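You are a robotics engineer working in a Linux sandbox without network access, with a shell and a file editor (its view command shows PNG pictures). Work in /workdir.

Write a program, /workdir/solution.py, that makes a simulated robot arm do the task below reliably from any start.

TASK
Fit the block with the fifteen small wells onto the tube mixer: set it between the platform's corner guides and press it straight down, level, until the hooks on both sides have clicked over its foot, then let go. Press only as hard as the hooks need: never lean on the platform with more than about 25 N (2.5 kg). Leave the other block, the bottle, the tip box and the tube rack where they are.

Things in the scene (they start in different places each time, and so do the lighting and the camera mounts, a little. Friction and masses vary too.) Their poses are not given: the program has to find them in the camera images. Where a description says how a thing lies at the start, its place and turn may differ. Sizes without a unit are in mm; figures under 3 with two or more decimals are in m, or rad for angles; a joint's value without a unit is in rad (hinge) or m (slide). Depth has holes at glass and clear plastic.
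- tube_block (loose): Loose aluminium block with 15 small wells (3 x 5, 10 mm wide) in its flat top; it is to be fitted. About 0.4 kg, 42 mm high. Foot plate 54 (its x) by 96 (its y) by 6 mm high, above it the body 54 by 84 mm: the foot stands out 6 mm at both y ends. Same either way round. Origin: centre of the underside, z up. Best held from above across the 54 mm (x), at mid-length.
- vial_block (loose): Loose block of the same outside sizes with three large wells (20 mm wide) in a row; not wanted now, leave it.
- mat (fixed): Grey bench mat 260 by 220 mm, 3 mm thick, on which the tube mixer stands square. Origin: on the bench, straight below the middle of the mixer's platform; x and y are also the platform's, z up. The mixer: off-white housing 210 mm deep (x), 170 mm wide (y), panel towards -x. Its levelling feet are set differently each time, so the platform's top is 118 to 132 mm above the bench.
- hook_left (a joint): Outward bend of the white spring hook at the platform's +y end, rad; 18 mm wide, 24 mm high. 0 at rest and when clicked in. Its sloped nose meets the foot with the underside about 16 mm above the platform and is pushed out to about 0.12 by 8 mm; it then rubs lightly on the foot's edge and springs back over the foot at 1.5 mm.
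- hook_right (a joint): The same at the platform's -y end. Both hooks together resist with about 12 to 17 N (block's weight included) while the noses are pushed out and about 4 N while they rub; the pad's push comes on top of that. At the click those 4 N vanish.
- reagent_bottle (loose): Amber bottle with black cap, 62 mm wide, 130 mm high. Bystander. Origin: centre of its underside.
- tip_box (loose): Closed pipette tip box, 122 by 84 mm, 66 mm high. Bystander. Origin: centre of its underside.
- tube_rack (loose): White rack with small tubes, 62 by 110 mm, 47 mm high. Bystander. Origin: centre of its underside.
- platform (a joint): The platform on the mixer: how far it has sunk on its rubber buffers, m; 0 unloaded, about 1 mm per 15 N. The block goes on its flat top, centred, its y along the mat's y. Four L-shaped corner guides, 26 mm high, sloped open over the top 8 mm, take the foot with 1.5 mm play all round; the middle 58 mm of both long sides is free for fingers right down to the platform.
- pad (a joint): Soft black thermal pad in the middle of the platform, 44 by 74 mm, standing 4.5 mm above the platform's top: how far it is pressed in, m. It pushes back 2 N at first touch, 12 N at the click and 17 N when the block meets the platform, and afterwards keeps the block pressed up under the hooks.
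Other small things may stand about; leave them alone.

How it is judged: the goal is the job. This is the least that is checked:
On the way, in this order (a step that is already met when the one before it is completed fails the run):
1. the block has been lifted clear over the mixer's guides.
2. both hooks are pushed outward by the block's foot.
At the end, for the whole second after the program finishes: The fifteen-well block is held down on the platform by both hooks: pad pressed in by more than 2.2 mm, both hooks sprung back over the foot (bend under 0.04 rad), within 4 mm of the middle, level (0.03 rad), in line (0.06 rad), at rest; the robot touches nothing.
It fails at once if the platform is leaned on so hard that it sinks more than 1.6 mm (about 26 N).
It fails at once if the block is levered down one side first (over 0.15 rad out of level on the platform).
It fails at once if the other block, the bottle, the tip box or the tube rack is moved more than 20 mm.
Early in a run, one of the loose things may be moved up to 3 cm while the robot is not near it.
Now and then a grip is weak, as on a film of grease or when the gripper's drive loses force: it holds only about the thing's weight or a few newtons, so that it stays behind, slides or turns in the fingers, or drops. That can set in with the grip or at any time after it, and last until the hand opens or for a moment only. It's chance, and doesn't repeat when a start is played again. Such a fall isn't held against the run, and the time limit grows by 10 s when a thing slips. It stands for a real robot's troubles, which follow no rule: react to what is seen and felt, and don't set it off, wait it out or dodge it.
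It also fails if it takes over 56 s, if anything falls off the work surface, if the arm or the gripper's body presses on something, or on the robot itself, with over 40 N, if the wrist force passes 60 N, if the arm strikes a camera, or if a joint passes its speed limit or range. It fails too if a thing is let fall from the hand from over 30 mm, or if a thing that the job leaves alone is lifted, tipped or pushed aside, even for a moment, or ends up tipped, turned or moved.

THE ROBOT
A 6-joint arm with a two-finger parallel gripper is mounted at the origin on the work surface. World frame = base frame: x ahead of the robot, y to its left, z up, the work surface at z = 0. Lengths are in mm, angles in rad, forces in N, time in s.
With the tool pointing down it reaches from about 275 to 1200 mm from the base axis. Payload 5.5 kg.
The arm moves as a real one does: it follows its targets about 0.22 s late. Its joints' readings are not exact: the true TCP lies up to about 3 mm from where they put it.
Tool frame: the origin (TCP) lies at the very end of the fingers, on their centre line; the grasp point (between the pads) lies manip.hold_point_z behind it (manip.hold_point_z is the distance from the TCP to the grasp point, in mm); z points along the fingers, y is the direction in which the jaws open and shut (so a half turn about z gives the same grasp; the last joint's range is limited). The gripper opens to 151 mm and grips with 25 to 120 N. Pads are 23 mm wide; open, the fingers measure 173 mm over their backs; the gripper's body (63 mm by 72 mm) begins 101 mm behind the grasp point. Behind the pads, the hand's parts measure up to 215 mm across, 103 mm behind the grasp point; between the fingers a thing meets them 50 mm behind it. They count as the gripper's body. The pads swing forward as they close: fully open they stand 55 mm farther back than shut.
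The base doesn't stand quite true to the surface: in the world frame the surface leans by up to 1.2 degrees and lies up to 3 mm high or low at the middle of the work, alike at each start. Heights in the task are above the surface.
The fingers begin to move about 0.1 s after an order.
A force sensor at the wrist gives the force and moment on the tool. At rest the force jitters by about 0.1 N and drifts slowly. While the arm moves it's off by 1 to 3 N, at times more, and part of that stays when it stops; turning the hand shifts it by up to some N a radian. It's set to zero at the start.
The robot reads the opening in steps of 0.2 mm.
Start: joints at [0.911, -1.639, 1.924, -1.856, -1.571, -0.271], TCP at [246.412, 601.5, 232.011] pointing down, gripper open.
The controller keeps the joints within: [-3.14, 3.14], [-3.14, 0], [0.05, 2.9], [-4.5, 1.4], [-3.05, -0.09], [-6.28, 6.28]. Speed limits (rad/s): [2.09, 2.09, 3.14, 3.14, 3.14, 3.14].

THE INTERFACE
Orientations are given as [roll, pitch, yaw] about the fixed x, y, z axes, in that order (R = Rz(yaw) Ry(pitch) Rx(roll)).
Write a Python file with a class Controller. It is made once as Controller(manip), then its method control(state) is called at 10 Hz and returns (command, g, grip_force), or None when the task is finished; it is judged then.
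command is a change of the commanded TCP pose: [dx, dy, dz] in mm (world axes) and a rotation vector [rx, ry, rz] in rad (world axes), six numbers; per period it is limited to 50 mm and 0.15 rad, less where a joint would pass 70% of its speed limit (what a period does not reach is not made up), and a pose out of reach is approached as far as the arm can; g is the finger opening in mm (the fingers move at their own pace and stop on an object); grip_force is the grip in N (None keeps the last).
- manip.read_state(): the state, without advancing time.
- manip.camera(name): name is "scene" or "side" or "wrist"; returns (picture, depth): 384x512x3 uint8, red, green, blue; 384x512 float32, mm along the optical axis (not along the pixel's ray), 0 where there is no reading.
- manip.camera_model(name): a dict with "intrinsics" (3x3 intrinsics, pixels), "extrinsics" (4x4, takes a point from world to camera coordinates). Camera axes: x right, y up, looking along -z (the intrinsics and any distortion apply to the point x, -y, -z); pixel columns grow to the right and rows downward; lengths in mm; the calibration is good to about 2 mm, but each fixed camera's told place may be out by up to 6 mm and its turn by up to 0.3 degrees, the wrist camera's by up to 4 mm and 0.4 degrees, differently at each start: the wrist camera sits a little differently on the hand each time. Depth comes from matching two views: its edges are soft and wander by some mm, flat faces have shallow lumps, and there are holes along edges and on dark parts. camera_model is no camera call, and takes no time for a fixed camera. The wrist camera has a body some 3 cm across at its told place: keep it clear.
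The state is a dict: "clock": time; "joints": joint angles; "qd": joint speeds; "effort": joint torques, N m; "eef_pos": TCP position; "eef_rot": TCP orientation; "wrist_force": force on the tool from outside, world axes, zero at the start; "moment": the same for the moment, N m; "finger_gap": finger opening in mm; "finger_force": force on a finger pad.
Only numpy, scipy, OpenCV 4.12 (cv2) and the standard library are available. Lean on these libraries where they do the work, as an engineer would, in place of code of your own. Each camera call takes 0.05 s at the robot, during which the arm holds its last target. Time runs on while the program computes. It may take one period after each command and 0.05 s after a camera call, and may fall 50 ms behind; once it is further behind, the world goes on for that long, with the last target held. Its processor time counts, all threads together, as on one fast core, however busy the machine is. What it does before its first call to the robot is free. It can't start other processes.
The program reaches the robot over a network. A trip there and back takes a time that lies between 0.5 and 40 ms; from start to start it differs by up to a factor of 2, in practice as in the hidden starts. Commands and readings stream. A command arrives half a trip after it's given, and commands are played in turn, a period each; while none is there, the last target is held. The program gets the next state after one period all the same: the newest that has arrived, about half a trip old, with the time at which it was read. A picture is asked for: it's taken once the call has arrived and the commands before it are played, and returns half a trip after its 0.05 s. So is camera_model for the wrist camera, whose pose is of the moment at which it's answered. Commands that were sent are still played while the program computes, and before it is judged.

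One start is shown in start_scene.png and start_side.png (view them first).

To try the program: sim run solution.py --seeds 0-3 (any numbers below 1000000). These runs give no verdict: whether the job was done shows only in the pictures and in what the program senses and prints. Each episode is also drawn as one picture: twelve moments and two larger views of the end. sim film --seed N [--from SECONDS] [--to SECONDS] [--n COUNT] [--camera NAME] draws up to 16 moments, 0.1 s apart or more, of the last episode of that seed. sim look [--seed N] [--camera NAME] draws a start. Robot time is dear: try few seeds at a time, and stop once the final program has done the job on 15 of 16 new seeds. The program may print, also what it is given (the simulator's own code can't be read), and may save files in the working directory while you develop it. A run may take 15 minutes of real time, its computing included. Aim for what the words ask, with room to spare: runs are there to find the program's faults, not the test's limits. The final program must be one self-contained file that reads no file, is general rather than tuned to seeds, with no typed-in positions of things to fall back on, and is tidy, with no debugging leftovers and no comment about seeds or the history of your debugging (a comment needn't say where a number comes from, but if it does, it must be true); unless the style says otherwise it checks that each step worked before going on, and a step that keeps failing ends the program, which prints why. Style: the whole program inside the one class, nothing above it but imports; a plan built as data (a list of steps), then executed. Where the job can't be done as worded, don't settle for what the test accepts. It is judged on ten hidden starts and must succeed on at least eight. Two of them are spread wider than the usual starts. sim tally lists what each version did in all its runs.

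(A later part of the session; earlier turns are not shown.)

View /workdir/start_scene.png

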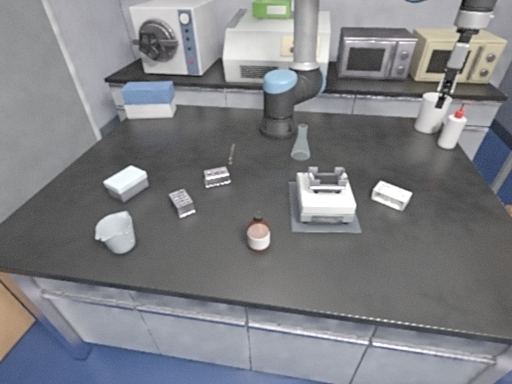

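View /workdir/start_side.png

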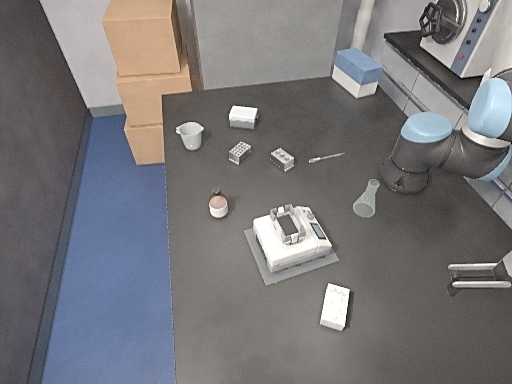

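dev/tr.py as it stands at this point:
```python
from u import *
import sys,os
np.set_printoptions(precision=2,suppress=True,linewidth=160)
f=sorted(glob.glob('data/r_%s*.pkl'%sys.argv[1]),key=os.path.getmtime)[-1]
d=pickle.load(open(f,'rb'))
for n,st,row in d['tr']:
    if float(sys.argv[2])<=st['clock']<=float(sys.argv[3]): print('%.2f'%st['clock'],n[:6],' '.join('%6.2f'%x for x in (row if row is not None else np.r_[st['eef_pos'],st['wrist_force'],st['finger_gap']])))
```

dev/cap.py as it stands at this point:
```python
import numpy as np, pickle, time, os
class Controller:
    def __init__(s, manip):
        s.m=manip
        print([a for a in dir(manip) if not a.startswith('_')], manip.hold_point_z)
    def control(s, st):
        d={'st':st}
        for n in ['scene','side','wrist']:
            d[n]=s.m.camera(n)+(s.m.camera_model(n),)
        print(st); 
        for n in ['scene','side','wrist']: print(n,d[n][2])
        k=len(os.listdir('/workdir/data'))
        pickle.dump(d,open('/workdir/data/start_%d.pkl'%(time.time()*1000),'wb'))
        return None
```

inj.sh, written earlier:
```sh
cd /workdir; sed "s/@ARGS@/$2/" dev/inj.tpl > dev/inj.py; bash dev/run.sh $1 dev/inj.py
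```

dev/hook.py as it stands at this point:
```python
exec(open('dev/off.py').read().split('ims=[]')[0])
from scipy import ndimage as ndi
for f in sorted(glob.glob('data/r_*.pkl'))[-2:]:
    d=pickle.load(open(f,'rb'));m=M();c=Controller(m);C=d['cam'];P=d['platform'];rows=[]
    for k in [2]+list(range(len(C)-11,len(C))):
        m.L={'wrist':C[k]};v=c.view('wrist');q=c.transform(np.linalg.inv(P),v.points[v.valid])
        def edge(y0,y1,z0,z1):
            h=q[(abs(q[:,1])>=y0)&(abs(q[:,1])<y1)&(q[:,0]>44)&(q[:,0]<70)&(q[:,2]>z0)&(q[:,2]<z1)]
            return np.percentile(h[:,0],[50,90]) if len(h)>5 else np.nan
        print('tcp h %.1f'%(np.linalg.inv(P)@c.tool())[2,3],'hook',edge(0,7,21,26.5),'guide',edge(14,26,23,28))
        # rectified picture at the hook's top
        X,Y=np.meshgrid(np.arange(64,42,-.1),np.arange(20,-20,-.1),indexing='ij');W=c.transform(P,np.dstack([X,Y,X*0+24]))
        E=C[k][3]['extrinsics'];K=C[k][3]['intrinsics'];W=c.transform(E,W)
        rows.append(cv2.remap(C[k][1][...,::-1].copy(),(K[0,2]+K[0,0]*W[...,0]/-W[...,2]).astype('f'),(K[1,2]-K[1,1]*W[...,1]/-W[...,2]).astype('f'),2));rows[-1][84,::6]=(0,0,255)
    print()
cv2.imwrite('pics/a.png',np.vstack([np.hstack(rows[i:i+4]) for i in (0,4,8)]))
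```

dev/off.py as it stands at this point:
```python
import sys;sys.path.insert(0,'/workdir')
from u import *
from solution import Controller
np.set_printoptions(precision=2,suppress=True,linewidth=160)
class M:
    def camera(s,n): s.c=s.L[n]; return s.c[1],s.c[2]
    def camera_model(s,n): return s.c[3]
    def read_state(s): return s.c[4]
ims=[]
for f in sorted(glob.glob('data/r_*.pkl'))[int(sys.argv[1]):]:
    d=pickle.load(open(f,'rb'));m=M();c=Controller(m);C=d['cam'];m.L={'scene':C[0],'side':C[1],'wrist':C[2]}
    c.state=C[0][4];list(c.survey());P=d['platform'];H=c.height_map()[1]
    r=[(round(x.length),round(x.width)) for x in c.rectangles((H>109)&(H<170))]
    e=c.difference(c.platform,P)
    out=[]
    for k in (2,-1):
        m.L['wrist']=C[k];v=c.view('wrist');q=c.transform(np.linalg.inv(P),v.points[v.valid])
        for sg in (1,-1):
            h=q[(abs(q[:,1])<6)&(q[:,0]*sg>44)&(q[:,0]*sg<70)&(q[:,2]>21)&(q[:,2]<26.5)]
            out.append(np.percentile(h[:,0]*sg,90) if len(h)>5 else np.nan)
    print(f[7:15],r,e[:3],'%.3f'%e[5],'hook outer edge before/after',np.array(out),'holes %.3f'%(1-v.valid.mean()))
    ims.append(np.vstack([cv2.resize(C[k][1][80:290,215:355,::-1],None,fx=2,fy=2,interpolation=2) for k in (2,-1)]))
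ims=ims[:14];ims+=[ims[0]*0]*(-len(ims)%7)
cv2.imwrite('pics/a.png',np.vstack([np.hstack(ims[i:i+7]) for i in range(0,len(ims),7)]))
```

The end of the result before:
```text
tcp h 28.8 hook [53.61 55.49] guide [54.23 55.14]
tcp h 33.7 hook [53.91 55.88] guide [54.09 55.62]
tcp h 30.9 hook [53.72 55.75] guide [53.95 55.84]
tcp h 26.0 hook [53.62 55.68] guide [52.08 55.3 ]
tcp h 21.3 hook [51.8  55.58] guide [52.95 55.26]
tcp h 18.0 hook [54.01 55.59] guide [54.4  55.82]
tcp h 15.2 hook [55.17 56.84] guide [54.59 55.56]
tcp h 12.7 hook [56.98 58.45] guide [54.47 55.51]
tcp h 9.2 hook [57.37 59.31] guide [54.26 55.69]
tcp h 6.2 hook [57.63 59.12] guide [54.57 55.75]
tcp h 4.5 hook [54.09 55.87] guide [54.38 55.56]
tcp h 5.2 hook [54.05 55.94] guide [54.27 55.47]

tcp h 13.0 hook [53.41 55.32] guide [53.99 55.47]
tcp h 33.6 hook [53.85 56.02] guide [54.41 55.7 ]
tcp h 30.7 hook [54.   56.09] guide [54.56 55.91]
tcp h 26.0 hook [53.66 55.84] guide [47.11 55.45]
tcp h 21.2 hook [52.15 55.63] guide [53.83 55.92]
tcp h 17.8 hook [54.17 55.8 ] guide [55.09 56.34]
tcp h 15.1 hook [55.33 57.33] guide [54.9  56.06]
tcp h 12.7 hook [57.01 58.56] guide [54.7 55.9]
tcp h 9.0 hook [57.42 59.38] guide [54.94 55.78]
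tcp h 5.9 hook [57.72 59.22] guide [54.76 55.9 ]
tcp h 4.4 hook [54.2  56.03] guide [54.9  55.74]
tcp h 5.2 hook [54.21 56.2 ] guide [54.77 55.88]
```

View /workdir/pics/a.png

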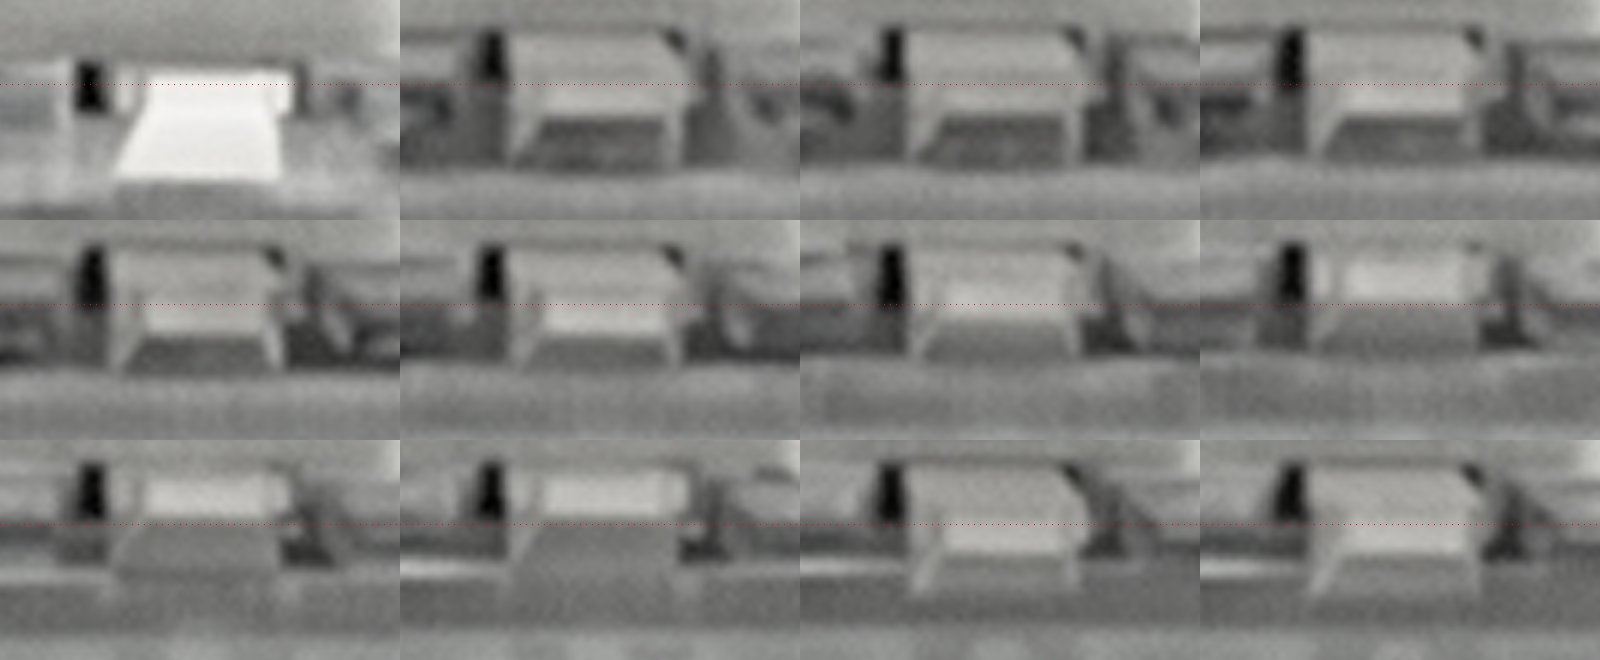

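```bash
cd /workdir; (bash dev/inj.sh 13 "'carry',2.9,0.2,56"; bash dev/inj.sh 14 "'carry',1.5,0.25,53.93";  bash dev/inj.sh 15 "'press',2.4,0.3,54.0") | grep -v "press in hand"
```

```text
seed 13: stopped at 34.65 s: the program stopped with an error, or used up its computing time (34.65 s, 0.23 s of it while the program computed)
  peaks (forces smoothed over 0.04 s; joint_speed as a share of its limit): {'wrist_N': 12.17, 'joint_speed': 0.41}
  printed:
    Traceback (most recent call last):
      File "/workdir/dev/traced.py", line 740, in control
        r=super().control(st)
      File "/workdir/dev/traced.py", line 730, in control
        pr=np.array(pr);print('press: max load %.1f, max nose %.1f, min h %.2f, lateral'%(pr[:,5].max(),pr[pr[:,2]>5,5].max(),pr[:,2].min()),abs(pr[:,3:5]).max(0),'W %.1f'%s.weight)
                                                                                                        ~~~~~~~~~~~~~~~~~~~^^
    ValueError: zero-size array to reduction operation maximum which has no identity
    plat [547.7   78.21 127.87] [ -3.48 -20.07] jaw 2.32 cands [[486.0, -258.0], [618.0, -214.0], [531.0, 451.0]]
    6.1 block [ 486.31 -284.56   -2.92] [-0.   -0.03] [ 0. 72.]
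    12.2 grip in hand (array([-0.25,  2.56,  3.87]), array([-1.36, -2.52, -0.05])) ff 93
    13.1 lift in hand (array([-0.29,  2.47,  3.96]), array([ 1.03, -3.19,  2.35])) ff 94
    inject at 16.1 [540.96  52.48 189.24]
    16.8 s: 'carry' failed: the block has dropped
    25.9 block [548.52  79.7  133.66] [0.01 0.07] [ 0. 68.]
    29.6 grip in hand (array([-0.26,  2.46,  4.02]), array([ 1.05,  3.47, -2.95])) ff 94
    SEAT [ 1.98 -0.52  1.6 ] [-0.3  -1.65 19.1 ]
    34.6 s: the block is fitted.
seed 13 drawn, picture: /workdir/pics/film_22_13.png
1 run
seed 14: ran (32.83 s)
  peaks (forces smoothed over 0.04 s; joint_speed as a share of its limit): {'wrist_N': 11.74, 'joint_speed': 0.45}
  printed:
    plat [505.4  193.3  130.29] [  4.28 -17.16] jaw 1.20 cands [[674.0, -148.0], [558.0, -231.0], [445.0, 464.0]]
    5.7 block [ 580.89 -237.9    -3.61] [-0.   -0.02] [-6.   60.11]
    10.9 grip in hand (array([6.06, 0.92, 3.93]), array([1.95, 0.29, 0.48])) ff 94
    11.8 lift in hand (array([6.08, 0.89, 3.99]), array([ 2.08, -0.3 ,  0.1 ])) ff 94
    inject at 13.4 [ 581.95 -216.96  188.  ]
    16.0 carry in hand (array([5.79, 0.92, 4.11]), array([ 2.69, -6.3 , -2.7 ])) ff 95
    17.2 carry in hand (array([5.68, 0.84, 4.07]), array([ 3.65, -6.78,  0.66])) ff 95
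    21.7 s: 'press' failed: the block slides in the fingers
    22.3 block [505.07 194.59 137.79] [ 0.02 -0.1 ] [ 0. 68.]
    26.1 grip in hand (array([-0.19,  1.05,  4.08]), array([-0.81,  0.24, -2.88])) ff 94
    SEAT [1.25 0.1  1.68] [ 0.29  0.08 -5.9 ]
    31.5 s: the block is fitted.
    press: max load 15.1, max nose 13.7, min h -0.27, lateral [5.08 2.64] W 3.5
    log 15392228_22739 [('surve', 0.0), ('measu', 0.2), ('find ', 3.3), ('reach', 5.7), ('grip', 9.9), ('lift', 10.9), ('carry', 11.8), ('press', 17.2), ('find ', 21.7), ('reach', 22.3), ('grip', 24.8), ('lift', 26.1), ('carry', 26.1), ('press', 26.1), ('relea', 29.2), ('check', 29.9), ('withd', 30.1)]
seed 14 drawn, picture: /workdir/pics/film_23_14.png
1 run
seed 15: ran (32.92 s, 0.27 s of it while the program computed)
  peaks (forces smoothed over 0.04 s; joint_speed as a share of its limit): {'wrist_N': 12.61, 'joint_speed': 0.42}
  printed:
    plat [509.69 104.61 130.94] [  4.84 -11.5 ] jaw -3.27 cands [[616.0, -153.0], [396.0, -182.0], [483.0, 420.0]]
    5.7 block [ 413.72 -167.74    1.06] [ 0.   -0.01] [ 0. 72.]
    12.0 s: 'grip' failed: the fingers grip with only 12 N
    12.8 block [ 417.94 -167.08   -0.31] [ 0.   -0.02] [ 0. 72.]
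    14.7 grip in hand (array([-0.09, -3.53,  3.68]), array([ 0.26, -0.76, -0.98])) ff 93
    15.6 lift in hand (array([-0.08, -3.58,  3.8 ]), array([ 1.81,  0.73, -1.77])) ff 95
    19.2 carry in hand (array([ 0.05, -3.64,  3.75]), array([1.55, 1.65, 1.61])) ff 95
    20.5 carry in hand (array([-0.02, -3.71,  3.8 ]), array([ 3.79, -0.17,  0.46])) ff 95
    inject at 23.0 [513.39 103.45 149.12]
    23.3 s: 'press' failed: the grip has lost its force
    24.0 block [509.82 103.94 142.35] [0.02 0.03] [ 0. 68.]
    26.1 grip in hand (array([ 0.11, -3.54,  7.27]), array([ -0.95, -66.98,  -2.89])) ff 95
    SEAT [-0.05 -0.29  1.87] [-0.34 -0.44  5.96]
    31.6 s: the block is fitted.
    press: max load 15.1, max nose 12.8, min h -0.17, lateral [4.6  3.32] W 4.7
    log 15436421_24654 [('surve', 0.0), ('measu', 0.2), ('find ', 3.6), ('reach', 5.7), ('grip', 10.7), ('find ', 12.0), ('reach', 12.8), ('grip', 13.3), ('lift', 14.7), ('carry', 15.6), ('press', 20.5), ('find ', 23.3), ('reach', 24.0), ('grip', 24.8), ('lift', 26.1), ('carry', 26.1), ('press', 26.1), ('relea', 29.3), ('check', 30.0), ('withd', 30.2)]
seed 15 drawn, picture: /workdir/pics/film_24_15.png
1 run
```

```bash
cd /workdir; sed -i 's/pr\[pr\[:,2\]>5,5\].max()/pr[pr[:,2]>5,5].max(initial=0)/' dev/tail.py; python3 dev/tr.py 15392228 19 29.5; sim film --seed 13 --from 16 --to 28 --n 16 --camera wrist; sim film --seed 14 --from 7 --to 13 --n 12 --camera wrist
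```

View /workdir/pics/part_0_13.png

```bash
cd /workdir; ls pics | grep part; sim tally
```

```text
19.07 press  -0.11   0.08  17.80  -0.02  -0.11  -0.05   0.01   0.10   0.00  51.84  95.11
19.17 press  -0.10   0.08  17.15  -0.09  -0.13   0.20  -0.00   0.09   0.01  51.84  95.11
19.27 press  -0.08   0.09  16.49   0.16  -0.26   0.17   0.00   0.03   0.01  51.84  95.11
19.37 press  -0.06   0.07  15.94   0.50  -0.10   0.52   0.01  -0.07  -0.00  51.84  95.11
19.47 press  -0.05   0.05  15.42   0.83  -0.02   0.89   0.01  -0.18  -0.00  51.84  95.12
19.57 press  -0.04   0.02  14.94   0.96   0.05   1.09   0.04  -0.26  -0.00  51.84  95.16
19.67 press  -0.04   0.01  14.46   1.26  -0.01   1.58   0.03  -0.29  -0.02  51.84  95.21
19.85 press  -0.06  -0.07  13.73   1.14  -0.01   2.53   0.04  -0.33  -0.00  51.84  95.30
19.95 press  -0.08  -0.10  13.43   1.31   0.01   3.02   0.05  -0.36  -0.01  51.84  95.34
20.05 press  -0.09  -0.13  13.06   1.50  -0.01   3.50   0.05  -0.38  -0.01  51.84  95.40
20.15 press  -0.10  -0.16  12.65   1.37   0.05   4.11   0.06  -0.41  -0.00  51.84  95.47
20.33 press  -0.11  -0.21  11.97   1.41   0.12   5.42   0.09  -0.45  -0.02  51.84  95.59
20.43 press  -0.12  -0.23  11.66   1.53   0.19   5.87   0.07  -0.47  -0.02  51.84  95.65
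20.53 press  -0.13  -0.25  11.31   1.49   0.10   6.56   0.08  -0.50  -0.03  51.84  95.73
20.63 press  -0.12  -0.28  10.92   1.49   0.17   7.48   0.09  -0.52  -0.01  51.84  95.82
20.82 press  -0.15  -0.31  10.27   1.97   0.52   8.94   0.25  -0.56  -0.03  51.84  96.00
20.92 press  -0.14  -0.31   9.97   1.98   0.68   9.83   0.34  -0.59  -0.03  51.84  96.10
21.02 press  -0.15  -0.32   9.63   1.88   1.00  10.99   0.46  -0.60  -0.05  51.84  96.26
21.12 press  -0.16  -0.33   9.25   2.11   1.28  12.10   0.58  -0.62  -0.07  51.84  96.37
21.29 press  -0.16  -0.33   8.64   2.26   1.89  13.70   0.74  -0.69  -0.09  51.84  96.58
21.39 press  -0.21  -0.16   8.13  -0.48  -1.73   4.16  -0.69   0.20  -0.12  51.84  95.26
21.49 press  -0.28   0.00   7.57  -1.17  -2.09   4.69  -0.74   0.45  -0.14  51.84  95.06
21.59 find t  -0.32   0.00   7.22  -1.53  -2.15   4.77  -0.77   0.61  -0.14  51.84  94.92
21.77 find t  -0.36   0.02   6.55  -2.33  -1.83   6.44  -0.60   0.86  -0.14  51.84  94.73
21.88 find t  -0.14   0.41   6.05   0.02  -0.11   3.16   0.03   0.05   0.01  56.83   0.00
21.98 find t  -0.10   0.49   5.90  -0.03  -0.26   3.44   0.00   0.05   0.00  60.10   0.00
22.07 find t  -0.09   0.49   5.86   0.13  -0.13   3.32  -0.01   0.06  -0.01  60.10   0.00
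22.18 reach   -0.09   0.49   5.85   0.06  -0.09   3.35  -0.02   0.06  -0.00  60.10   0.00
22.36 reach   -0.13   0.50   5.90   0.01  -0.15   3.18   0.01   0.07  -0.01  60.10   0.00
22.46 reach    0.05   0.63   7.36   0.43   0.29   2.34  -0.01   0.04  -0.01  67.78   0.00
22.56 reach    0.47   0.70  12.74   0.44  -0.75   2.23  -0.00   0.06   0.01  67.97   0.00
22.66 reach    1.09   0.56  22.70   0.21  -0.61   2.71   0.01   0.15   0.00  67.97   0.00
22.76 reach    1.76   0.29  34.84  -0.16  -0.52   3.13   0.01   0.21   0.01  67.97   0.00
22.86 reach    2.32   0.07  45.25  -0.18  -0.22   3.59  -0.01   0.27  -0.01  67.97   0.00
22.96 reach    2.68   0.05  51.53   0.45  -0.24   3.70   0.00   0.29  -0.01  67.97   0.00
23.06 reach    2.92   0.17  54.48   0.14   0.04   3.34  -0.03   0.28  -0.01  67.97   0.00
23.16 reach    3.05   0.27  55.76   0.12  -0.17   3.37  -0.01   0.30   0.00  67.97   0.00
23.26 reach    3.11   0.30  56.31   0.05  -0.01   3.20  -0.02   0.30   0.00  67.97   0.00
23.36 reach    3.15   0.34  56.53   0.00  -0.22   3.37  -0.01   0.30   0.00  67.97   0.00
23.54 reach    3.16   0.34  56.65   0.07  -0.10   3.40  -0.00   0.30  -0.00  67.97   0.00
23.64 reach    3.23   0.31  56.21   0.10  -0.26   3.41  -0.01   0.29  -0.01  67.97   0.00
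23.74 reach    3.35   0.27  54.42  -0.29  -0.18   3.52  -0.02   0.31  -0.00  67.97   0.00
23.84 reach    3.62   0.24  50.66   0.27  -0.16   3.90  -0.00   0.29  -0.01  67.97   0.00
23.94 reach    4.07   0.24  44.96  -0.03  -0.13   3.74  -0.02   0.29  -0.01  67.97   0.00
24.04 reach    4.64   0.26  37.82   0.05   0.06   3.10  -0.03   0.31  -0.01  67.97   0.00
24.14 reach    5.28   0.32  30.02   0.36  -0.03   2.42  -0.01   0.30   0.00  67.97   0.00
24.24 reach    5.88   0.40  22.49   0.06  -0.21   3.20  -0.01   0.29  -0.00  67.97   0.00
24.34 reach    6.41   0.49  16.09   0.03   0.45   3.11  -0.01   0.30  -0.01  67.97   0.00
24.44 reach    6.79   0.57  11.60   0.01  -0.06   3.31  -0.01   0.29  -0.01  67.97   0.00
24.54 reach    6.99   0.61   9.09   0.37  -0.13   3.23  -0.01   0.28   0.00  67.97   0.00
24.64 reach    7.08   0.57   7.97  -0.09  -0.03   3.26  -0.00   0.30   0.01  67.97   0.00
24.74 reach    7.12   0.56   7.47   0.08  -0.13   3.35  -0.02   0.29  -0.00  67.97   0.00
24.84 grip   7.13   0.54   7.27   0.06   0.00   3.52  -0.01   0.30  -0.00  67.97   0.00
24.94 grip   7.14   0.54   7.18   0.09  -0.08   3.66  -0.01   0.29   0.00  67.97   0.00
25.04 grip   7.14   0.54   7.14   0.05  -0.04   3.62  -0.02   0.30  -0.00  63.94   0.00
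25.14 grip   7.13   0.52   7.14   0.02   0.03   3.69  -0.01   0.31   0.00  60.10   0.00
25.24 grip   7.14   0.53   7.12   0.05   0.10   3.62  -0.01   0.30  -0.00  57.98   0.00
25.34 grip   7.13   0.53   7.12   0.08   0.00   3.73  -0.01   0.30  -0.00  56.06   0.00
25.44 grip   7.14   0.31   7.27   0.46  -1.34   3.93  -0.52   0.11  -0.02  53.95   1.64
25.54 grip   7.11   0.31   7.32   0.01  -0.33   5.63  -0.13   0.16  -0.02  53.18  41.03
25.64 grip   7.08   0.27   7.39  -0.06   0.40   6.85   0.14   0.19  -0.00  52.22  81.22
25.74 grip   7.07   0.27   7.39  -0.28   0.13   6.46   0.01   0.23  -0.01  51.84  94.01
25.84 grip   7.07   0.27   7.40  -0.03   0.18   6.50  -0.01   0.24  -0.03  51.84  94.01
25.94 grip   7.07   0.27   7.39  -0.17   0.09   6.48  -0.02   0.24  -0.02  51.84  94.01
26.04 press   1.22   0.11   6.92  -0.09   0.01   6.41  -0.02   0.24  -0.02  51.84  94.01
26.23 press   1.22   0.11   6.92  -0.10   0.07   6.60   0.01   0.23  -0.02  51.84  94.00
26.32 press   1.22   0.10   6.80  -0.11   0.54   7.86   0.24   0.18  -0.01  51.84  94.14
26.43 press   1.21   0.06   6.58  -0.36   1.49  10.06   0.62   0.16   0.02  51.84  94.37
26.60 press   1.19   0.01   6.06  -0.26   1.96  12.24   0.87   0.09  -0.03  51.84  94.65
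26.70 press   1.14   0.01   5.76  -0.93   2.43  13.17   1.04   0.22  -0.02  51.84  94.76
26.80 press   0.96   0.12   5.22  -3.73   0.66   8.93   0.21   1.15  -0.02  51.84  94.49
26.90 press   0.99   0.14   4.86  -1.37  -1.29   3.62  -0.59   0.81  -0.03  51.84  94.12
27.08 press   1.06   0.22   4.13  -2.27  -1.07   7.03  -0.42   1.10  -0.03  51.84  94.32
27.18 press   1.09   0.22   3.83  -1.91  -0.95   7.52  -0.36   0.93  -0.04  51.84  94.34
27.28 press   1.10   0.22   3.45  -1.55  -1.25   7.97  -0.37   0.76  -0.02  51.84  94.38
27.38 press   1.13   0.24   3.01  -1.26  -1.13   8.06  -0.36   0.71  -0.04  51.84  94.40
27.57 press   1.20   0.22   2.31  -0.93  -0.76   9.35  -0.23   0.58  -0.03  51.84  94.53
27.67 press   1.22   0.21   2.00  -0.60  -0.43  10.21  -0.12   0.42  -0.04  51.84  94.62
27.77 press   1.25   0.22   1.68   5.08  -1.30   5.56  -0.64  -1.51  -0.04  51.84  94.17
27.87 press   1.37   0.24   1.28   0.85  -1.96   7.71  -0.82   0.05  -0.01  51.84  94.47
28.05 press   1.27   0.23   0.98  -2.31  -0.98   9.77  -0.33   0.69  -0.00  51.84  94.68
28.15 press   1.25   0.22   0.83  -2.49  -0.52  10.13  -0.23   0.76  -0.01  51.84  94.73
28.25 press   1.24   0.22   0.66  -2.63  -0.41  10.83  -0.08   0.81  -0.02  51.84  94.77
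28.35 press   1.24   0.22   0.47  -2.67   0.23  12.23   0.11   0.80  -0.02  51.84  94.83
28.53 press   1.22   0.18   0.19  -2.05   0.98  14.03   0.44   0.58  -0.02  51.84  95.01
28.63 press   1.21   0.19   0.05  -2.17   1.10  14.41   0.49   0.58  -0.02  51.84  95.06
28.73 press   1.22   0.20  -0.12  -1.80   1.17  14.66   0.53   0.52  -0.01  51.84  95.12
28.83 press   1.22   0.19  -0.27  -1.73   1.12  15.14   0.55   0.46  -0.04  51.84  95.19
28.93 press   1.22   0.18  -0.22  -1.16   1.34  14.90   0.63   0.33  -0.02  51.84  95.23
29.03 press   1.23   0.18   0.19  -0.47   2.14  14.02   0.89   0.14  -0.05  51.84  95.30
29.13 press   1.21   0.16   0.73   0.02   2.64  12.18   1.12  -0.07  -0.04  51.84  95.33
29.23 releas   1.20   0.12   1.09   0.01   1.00   9.11   0.48  -0.09  -0.03  51.84  95.10
29.33 releas   1.20   0.12   1.24   0.43   0.27   7.54   0.19  -0.13  -0.02  51.84  94.93
29.43 releas   1.24   0.38   1.02   0.00   0.01   3.45   0.00   0.04   0.01  56.83   0.00
picture: /workdir/pics/part_1_13.png
picture: /workdir/pics/part_2_14.png
```

```text
The path /workdir/pics/part_0_13.png does not exist. Please provide a valid path.
```

```text
part_0_12.png
part_1_13.png
part_2_14.png
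version 1, dev/cap.py: 8 runs, on seeds 0-7; peak wrist force 0 N, highest fall 0 mm, largest shift of a thing to be left alone 0 mm
version 2, dev/cap2.py: 1 runs, on seeds 0; peak wrist force 10 N, highest fall 0 mm, largest shift of a thing to be left alone 0 mm
version 3, dev/traced.py: 1 runs, on seeds 0; peak wrist force 14 N, highest fall 0 mm, largest shift of a thing to be left alone 0 mm
version 4, dev/traced.py: 8 runs, on seeds 1-8; peak wrist force 12 N, highest fall 0 mm, largest shift of a thing to be left alone 5 mm
version 5, dev/traced.py: 1 runs, on seeds 10; peak wrist force 11 N, highest fall 0 mm, largest shift of a thing to be left alone 0 mm
version 6, dev/traced.py: 1 runs, on seeds 11; peak wrist force 12 N, highest fall 127 mm, largest shift of a thing to be left alone 0 mm
version 7, dev/traced.py: 1 runs, on seeds 12; peak wrist force 14 N, highest fall 143 mm, largest shift of a thing to be left alone 0 mm
version 8, dev/traced.py: 1 runs, on seeds 13; peak wrist force 12 N, highest fall 22 mm, largest shift of a thing to be left alone 17 mm
version 9, dev/traced.py: 1 runs, on seeds 14; peak wrist force 12 N, highest fall 0 mm, largest shift of a thing to be left alone 0 mm
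version 10, dev/traced.py: 1 runs, on seeds 15; peak wrist force 13 N, highest fall 0 mm, largest shift of a thing to be left alone 0 mm
The program as it stands hasn't run.
```

View /workdir/pics/part_1_13.png

View /workdir/pics/film_22_13.png

View /workdir/pics/part_2_14.png

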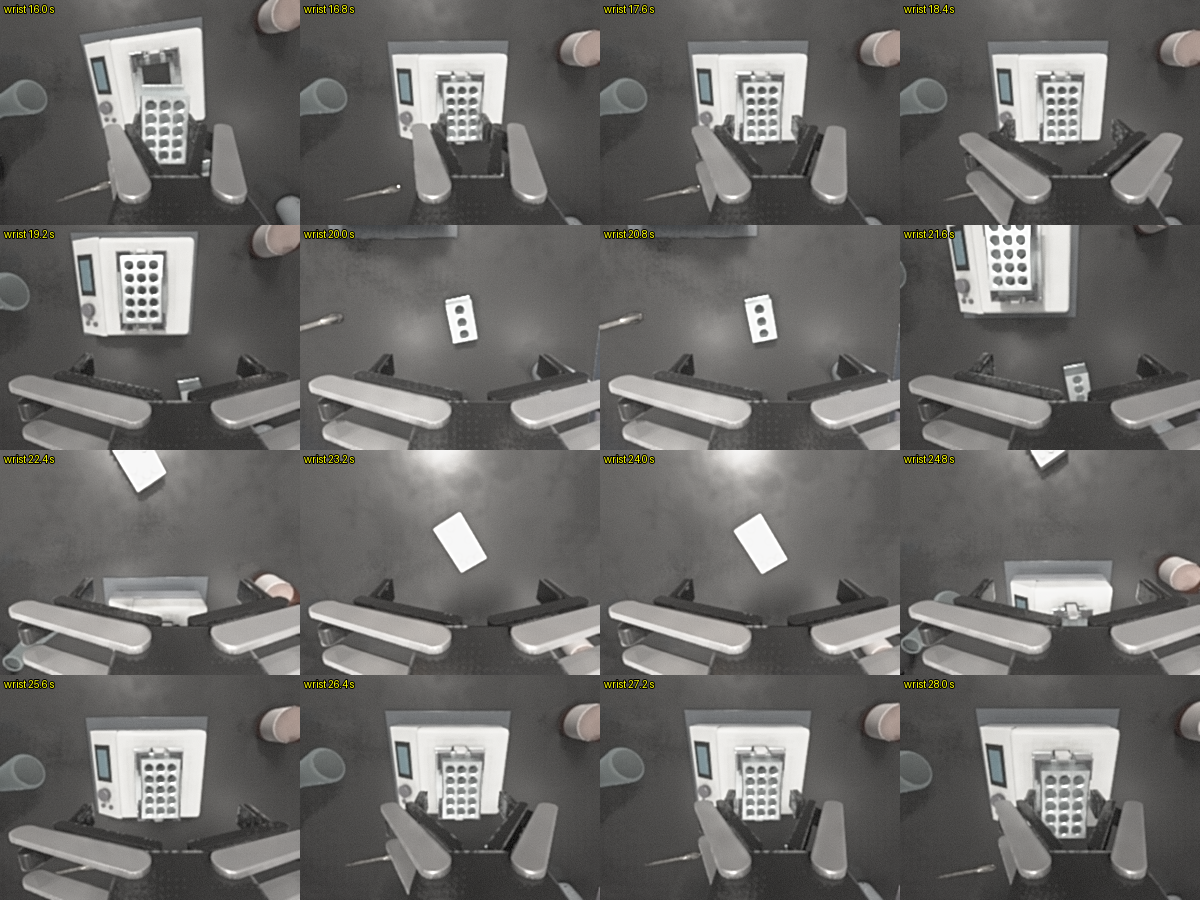

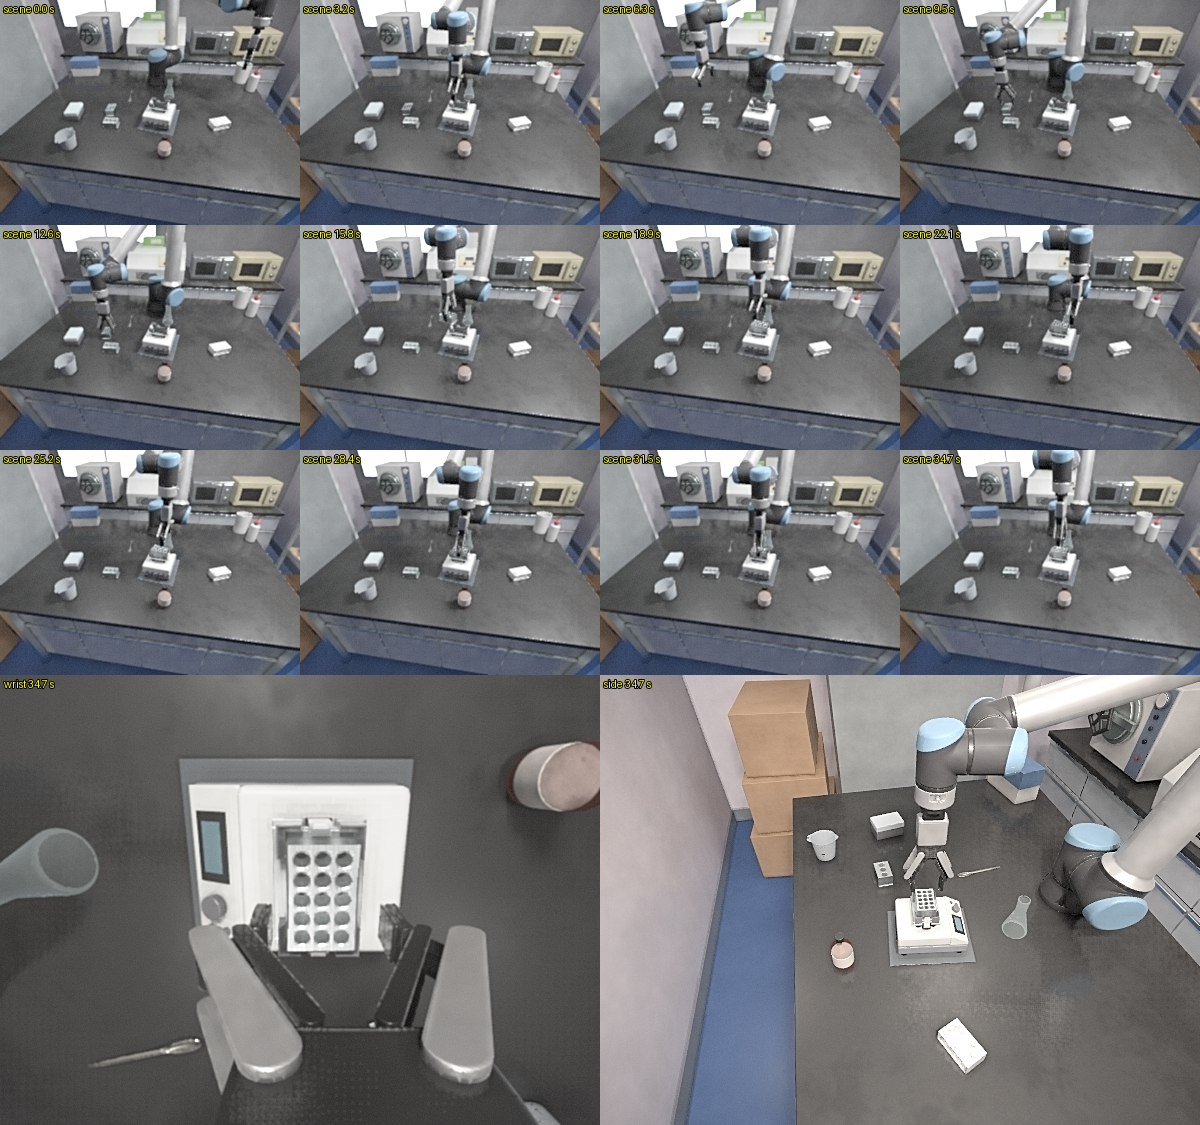

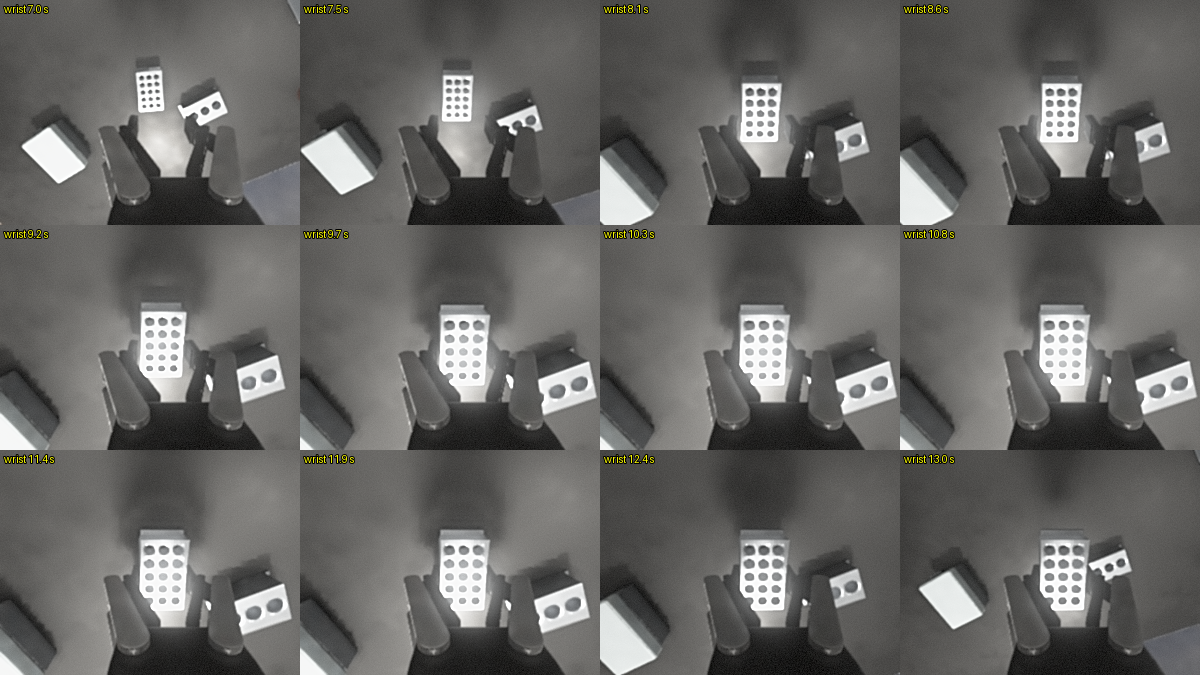

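```bash
cd /workdir; for t in 0 1 2 3 6 12 18 22 26 34; do sim film --seed 13 --from $t --to $t.1 --n 1 --camera side; done; python3 -c "
import cv2,glob,os
for f in sorted(glob.glob('pics/part_*_13.png'),key=os.path.getmtime):print(f,cv2.imread(f).shape)"
```

```text
picture: /workdir/pics/part_3_13.png
picture: /workdir/pics/part_4_13.png
picture: /workdir/pics/part_5_13.png
picture: /workdir/pics/part_6_13.png
picture: /workdir/pics/part_7_13.png
picture: /workdir/pics/part_8_13.png
picture: /workdir/pics/part_9_13.png
picture: /workdir/pics/part_10_13.png
picture: /workdir/pics/part_11_13.png
picture: /workdir/pics/part_12_13.png
pics/part_1_13.png (900, 1200, 3)
pics/part_3_13.png (450, 1200, 3)
pics/part_4_13.png (450, 1200, 3)
pics/part_5_13.png (450, 1200, 3)
pics/part_6_13.png (450, 1200, 3)
pics/part_7_13.png (450, 1200, 3)
pics/part_8_13.png (450, 1200, 3)
pics/part_9_13.png (450, 1200, 3)
pics/part_10_13.png (450, 1200, 3)
pics/part_11_13.png (450, 1200, 3)
pics/part_12_13.png (450, 1200, 3)
```

```bash
cd /workdir; python3 -c "
import cv2,numpy as np
I=[cv2.imread('pics/part_%d_13.png'%k)[50:420,170:600] for k in range(3,13)]
o=[I[0]]+[cv2.convertScaleAbs(cv2.absdiff(a,b),alpha=3) for a,b in zip(I,I[1:])]+[I[-1],cv2.convertScaleAbs(cv2.absdiff(I[0],I[-1]),alpha=3)]
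cv2.imwrite('pics/a.png',np.vstack([np.hstack(o[i:i+4]) for i in (0,4,8)]))"
```

View /workdir/pics/a.png

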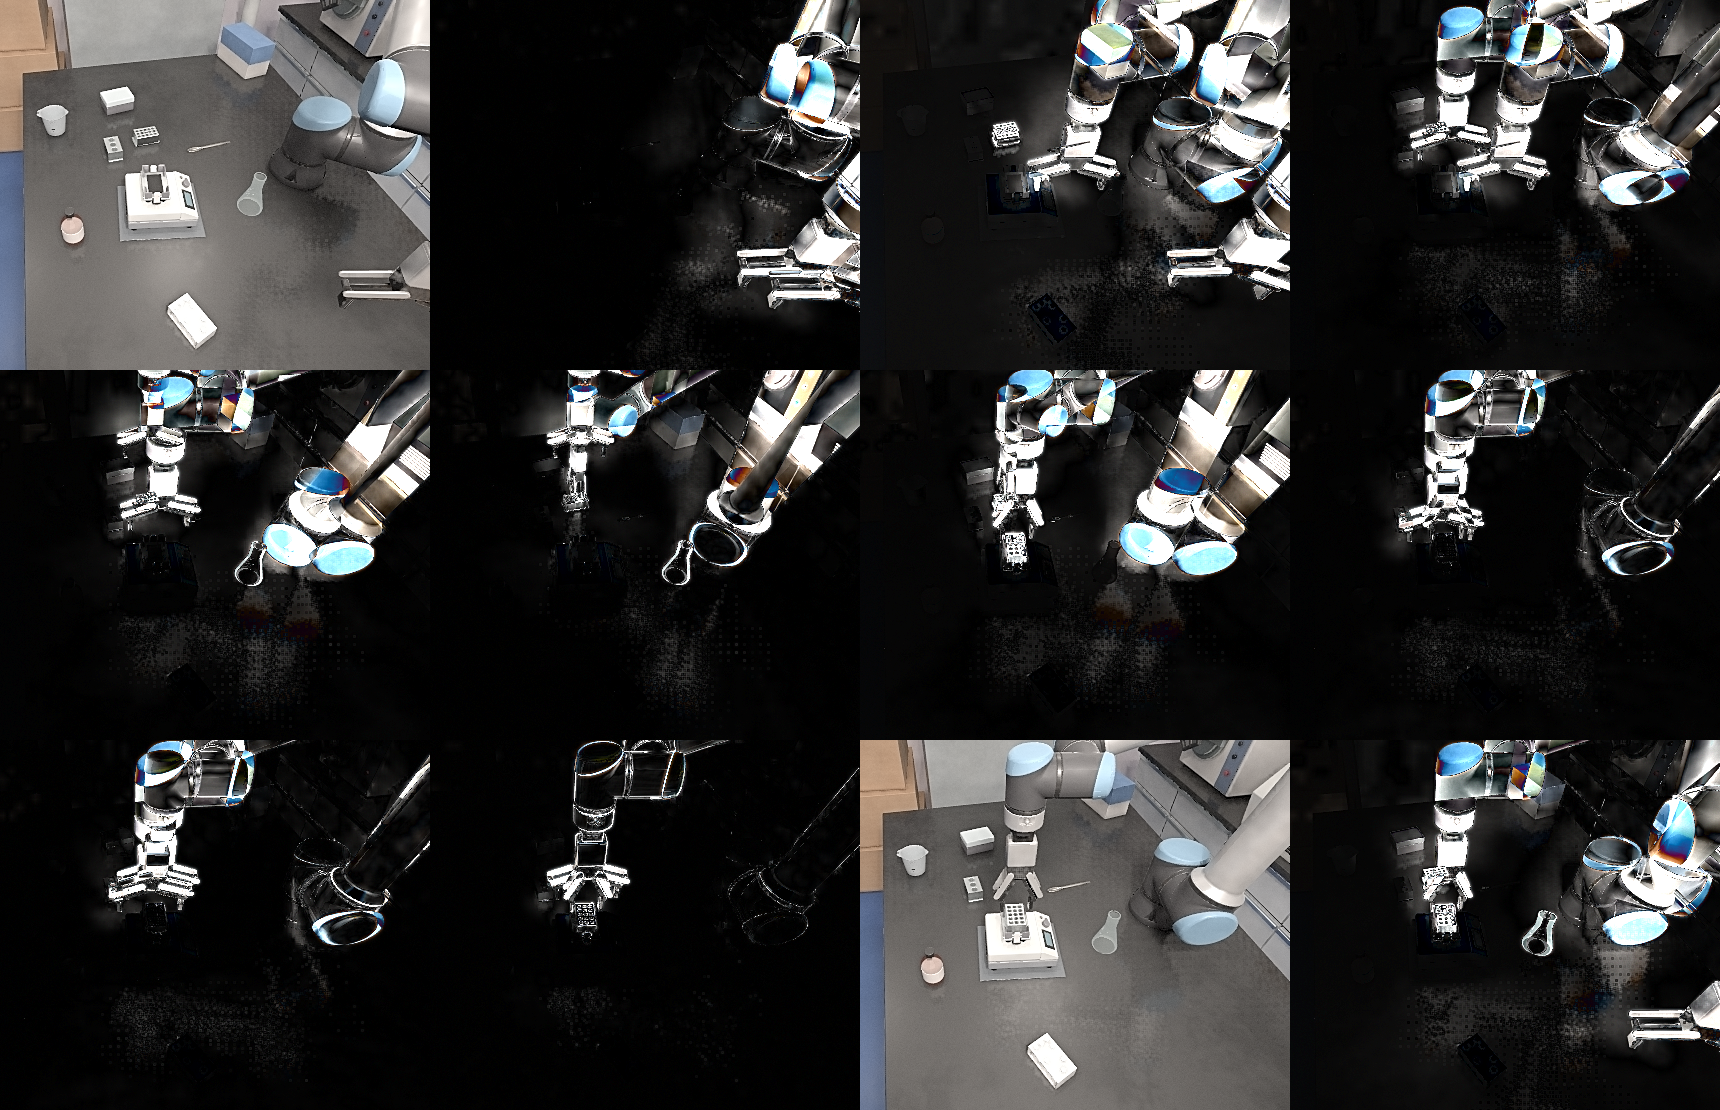

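```bash
cd /workdir; sim run dev/cap.py --seeds 13 | head -1; cat > dev/fl.py <<'E'
exec(open('dev/off.py').read().split('ims=[]')[0])
from scipy import ndimage as ndi
S=[]
for f in sorted(glob.glob('data/r_*.pkl')):
    d=pickle.load(open(f,'rb'));S.append((f[7:15],[C[1:4] for C in d['cam'][:2]],min(t[1]['joints'][0] for t in d['tr']),d['platform'][:2,3]))
d=pickle.load(open(sorted(glob.glob('data/start*'))[-1],'rb'));S.append(('s13',[d['scene'],d['side']],-.843,0))
X,Y,Z=np.mgrid[100:400:4,-150:330:4,0:200:4];G=np.stack([X,Y,Z],-1).astype(float);ims=[]
for tag,C,q1,p in S:
    occ=np.ones(X.shape,bool)
    for im,D,m in C:
        K=m['intrinsics'];W=Controller.transform(m['extrinsics'],G);u=np.round(K[0,2]+K[0,0]*W[...,0]/-W[...,2]).astype(int);v=np.round(K[1,2]-K[1,1]*W[...,1]/-W[...,2]).astype(int)
        occ&=ndi.binary_opening(D==0,np.ones((3,3)))[v.clip(0,383),u.clip(0,511)]
    L,n=ndi.label(occ)
    if n:
        k=L==np.argmax(np.bincount(L.ravel())[1:])+1;top=Z[k].max();c=G[k&(Z>70)].mean(0) if top>70 else G[k].mean(0)
        u=np.array([-np.sin(q1),np.cos(q1)]);t=np.clip(c[:2]@u,46,206)
        print(tag,p,'n',n,k.sum(),'c',c[:2],'r %.0f az %.2f top'%(np.hypot(*c[:2]),np.arctan2(c[1],c[0])),top,'q1 %.3f'%q1,'dist to segment %.0f'%np.linalg.norm(c[:2]-t*u),[int(np.sqrt((k&(Z==z)).sum()*16/np.pi)) for z in (8,40,72,100,120,132)])
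    else: print(tag,p,'none',q1)
    D=C[1][1];ims.append(np.vstack([C[1][0][120:260,320:460,::-1],np.dstack([(D[120:260,320:460]>0)*255]*3).astype(np.uint8)]))
ims+=[ims[0]*0]*(-len(ims)%8)
cv2.imwrite('pics/a.png',cv2.resize(np.vstack([np.hstack(ims[i:i+8]) for i in range(0,len(ims),8)]),None,fx=1.6,fy=1.6))
E
python3 dev/fl.py
```

View /workdir/pics/a.png

```text
seed 13: ran (1.52 s)
14773529 [582.97  58.84] n 1 8692 c [243.61 132.1 ] r 277 az 0.50 top 172 q1 -0.719 dist to segment 110 [41, 42, 35, 26, 22, 21]
14868160 [513.37 199.12] none -0.5315893319459437
14868183 [440.4  197.29] none -0.7193713714213968
14868392 [510.36 100.22] n 2 7546 c [241.08 128.82] r 273 az 0.49 top 156 q1 -0.572 dist to segment 137 [39, 40, 31, 23, 21, 20]
14868452 [590.52  67.68] n 4 8713 c [247.04 130.4 ] r 279 az 0.49 top 168 q1 -0.639 dist to segment 129 [41, 42, 34, 26, 22, 20]
14906583 [539.95  92.31] n 4 8100 c [241.69 126.62] r 273 az 0.48 top 160 q1 -0.761 dist to segment 102 [43, 40, 32, 24, 21, 20]
14908114 [502.64 208.69] n 4 7951 c [238.84 128.31] r 271 az 0.49 top 156 q1 -0.795 dist to segment 93 [43, 41, 31, 23, 21, 19]
14910780 [563.05 185.47] n 3 8397 c [247.62 133.44] r 281 az 0.49 top 160 q1 -0.804 dist to segment 100 [41, 41, 34, 26, 22, 21]
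14923648 [425.69 306.22] none -0.8600599034212927
15079387 [594.12  94.36] n 3 7956 c [242.06 135.01] r 277 az 0.51 top 152 q1 -0.738 dist to segment 105 [43, 40, 32, 24, 21, 19]
15141011 [443.47 226.83] none -0.8672868783020624
15208036 [410.73 300.47] none -0.955555567796688
15392228 [505.4 193.3] n 1 7803 c [250.49 131.77] r 283 az 0.48 top 164 q1 -0.682 dist to segment 124 [38, 40, 33, 24, 21, 21]
15436421 [509.69 104.61] none -0.8010967210824921
s13 0 n 2 7996 c [242.06 131.18] r 275 az 0.50 top 160 q1 -0.843 dist to segment 88 [40, 40, 33, 25, 22, 21]
```

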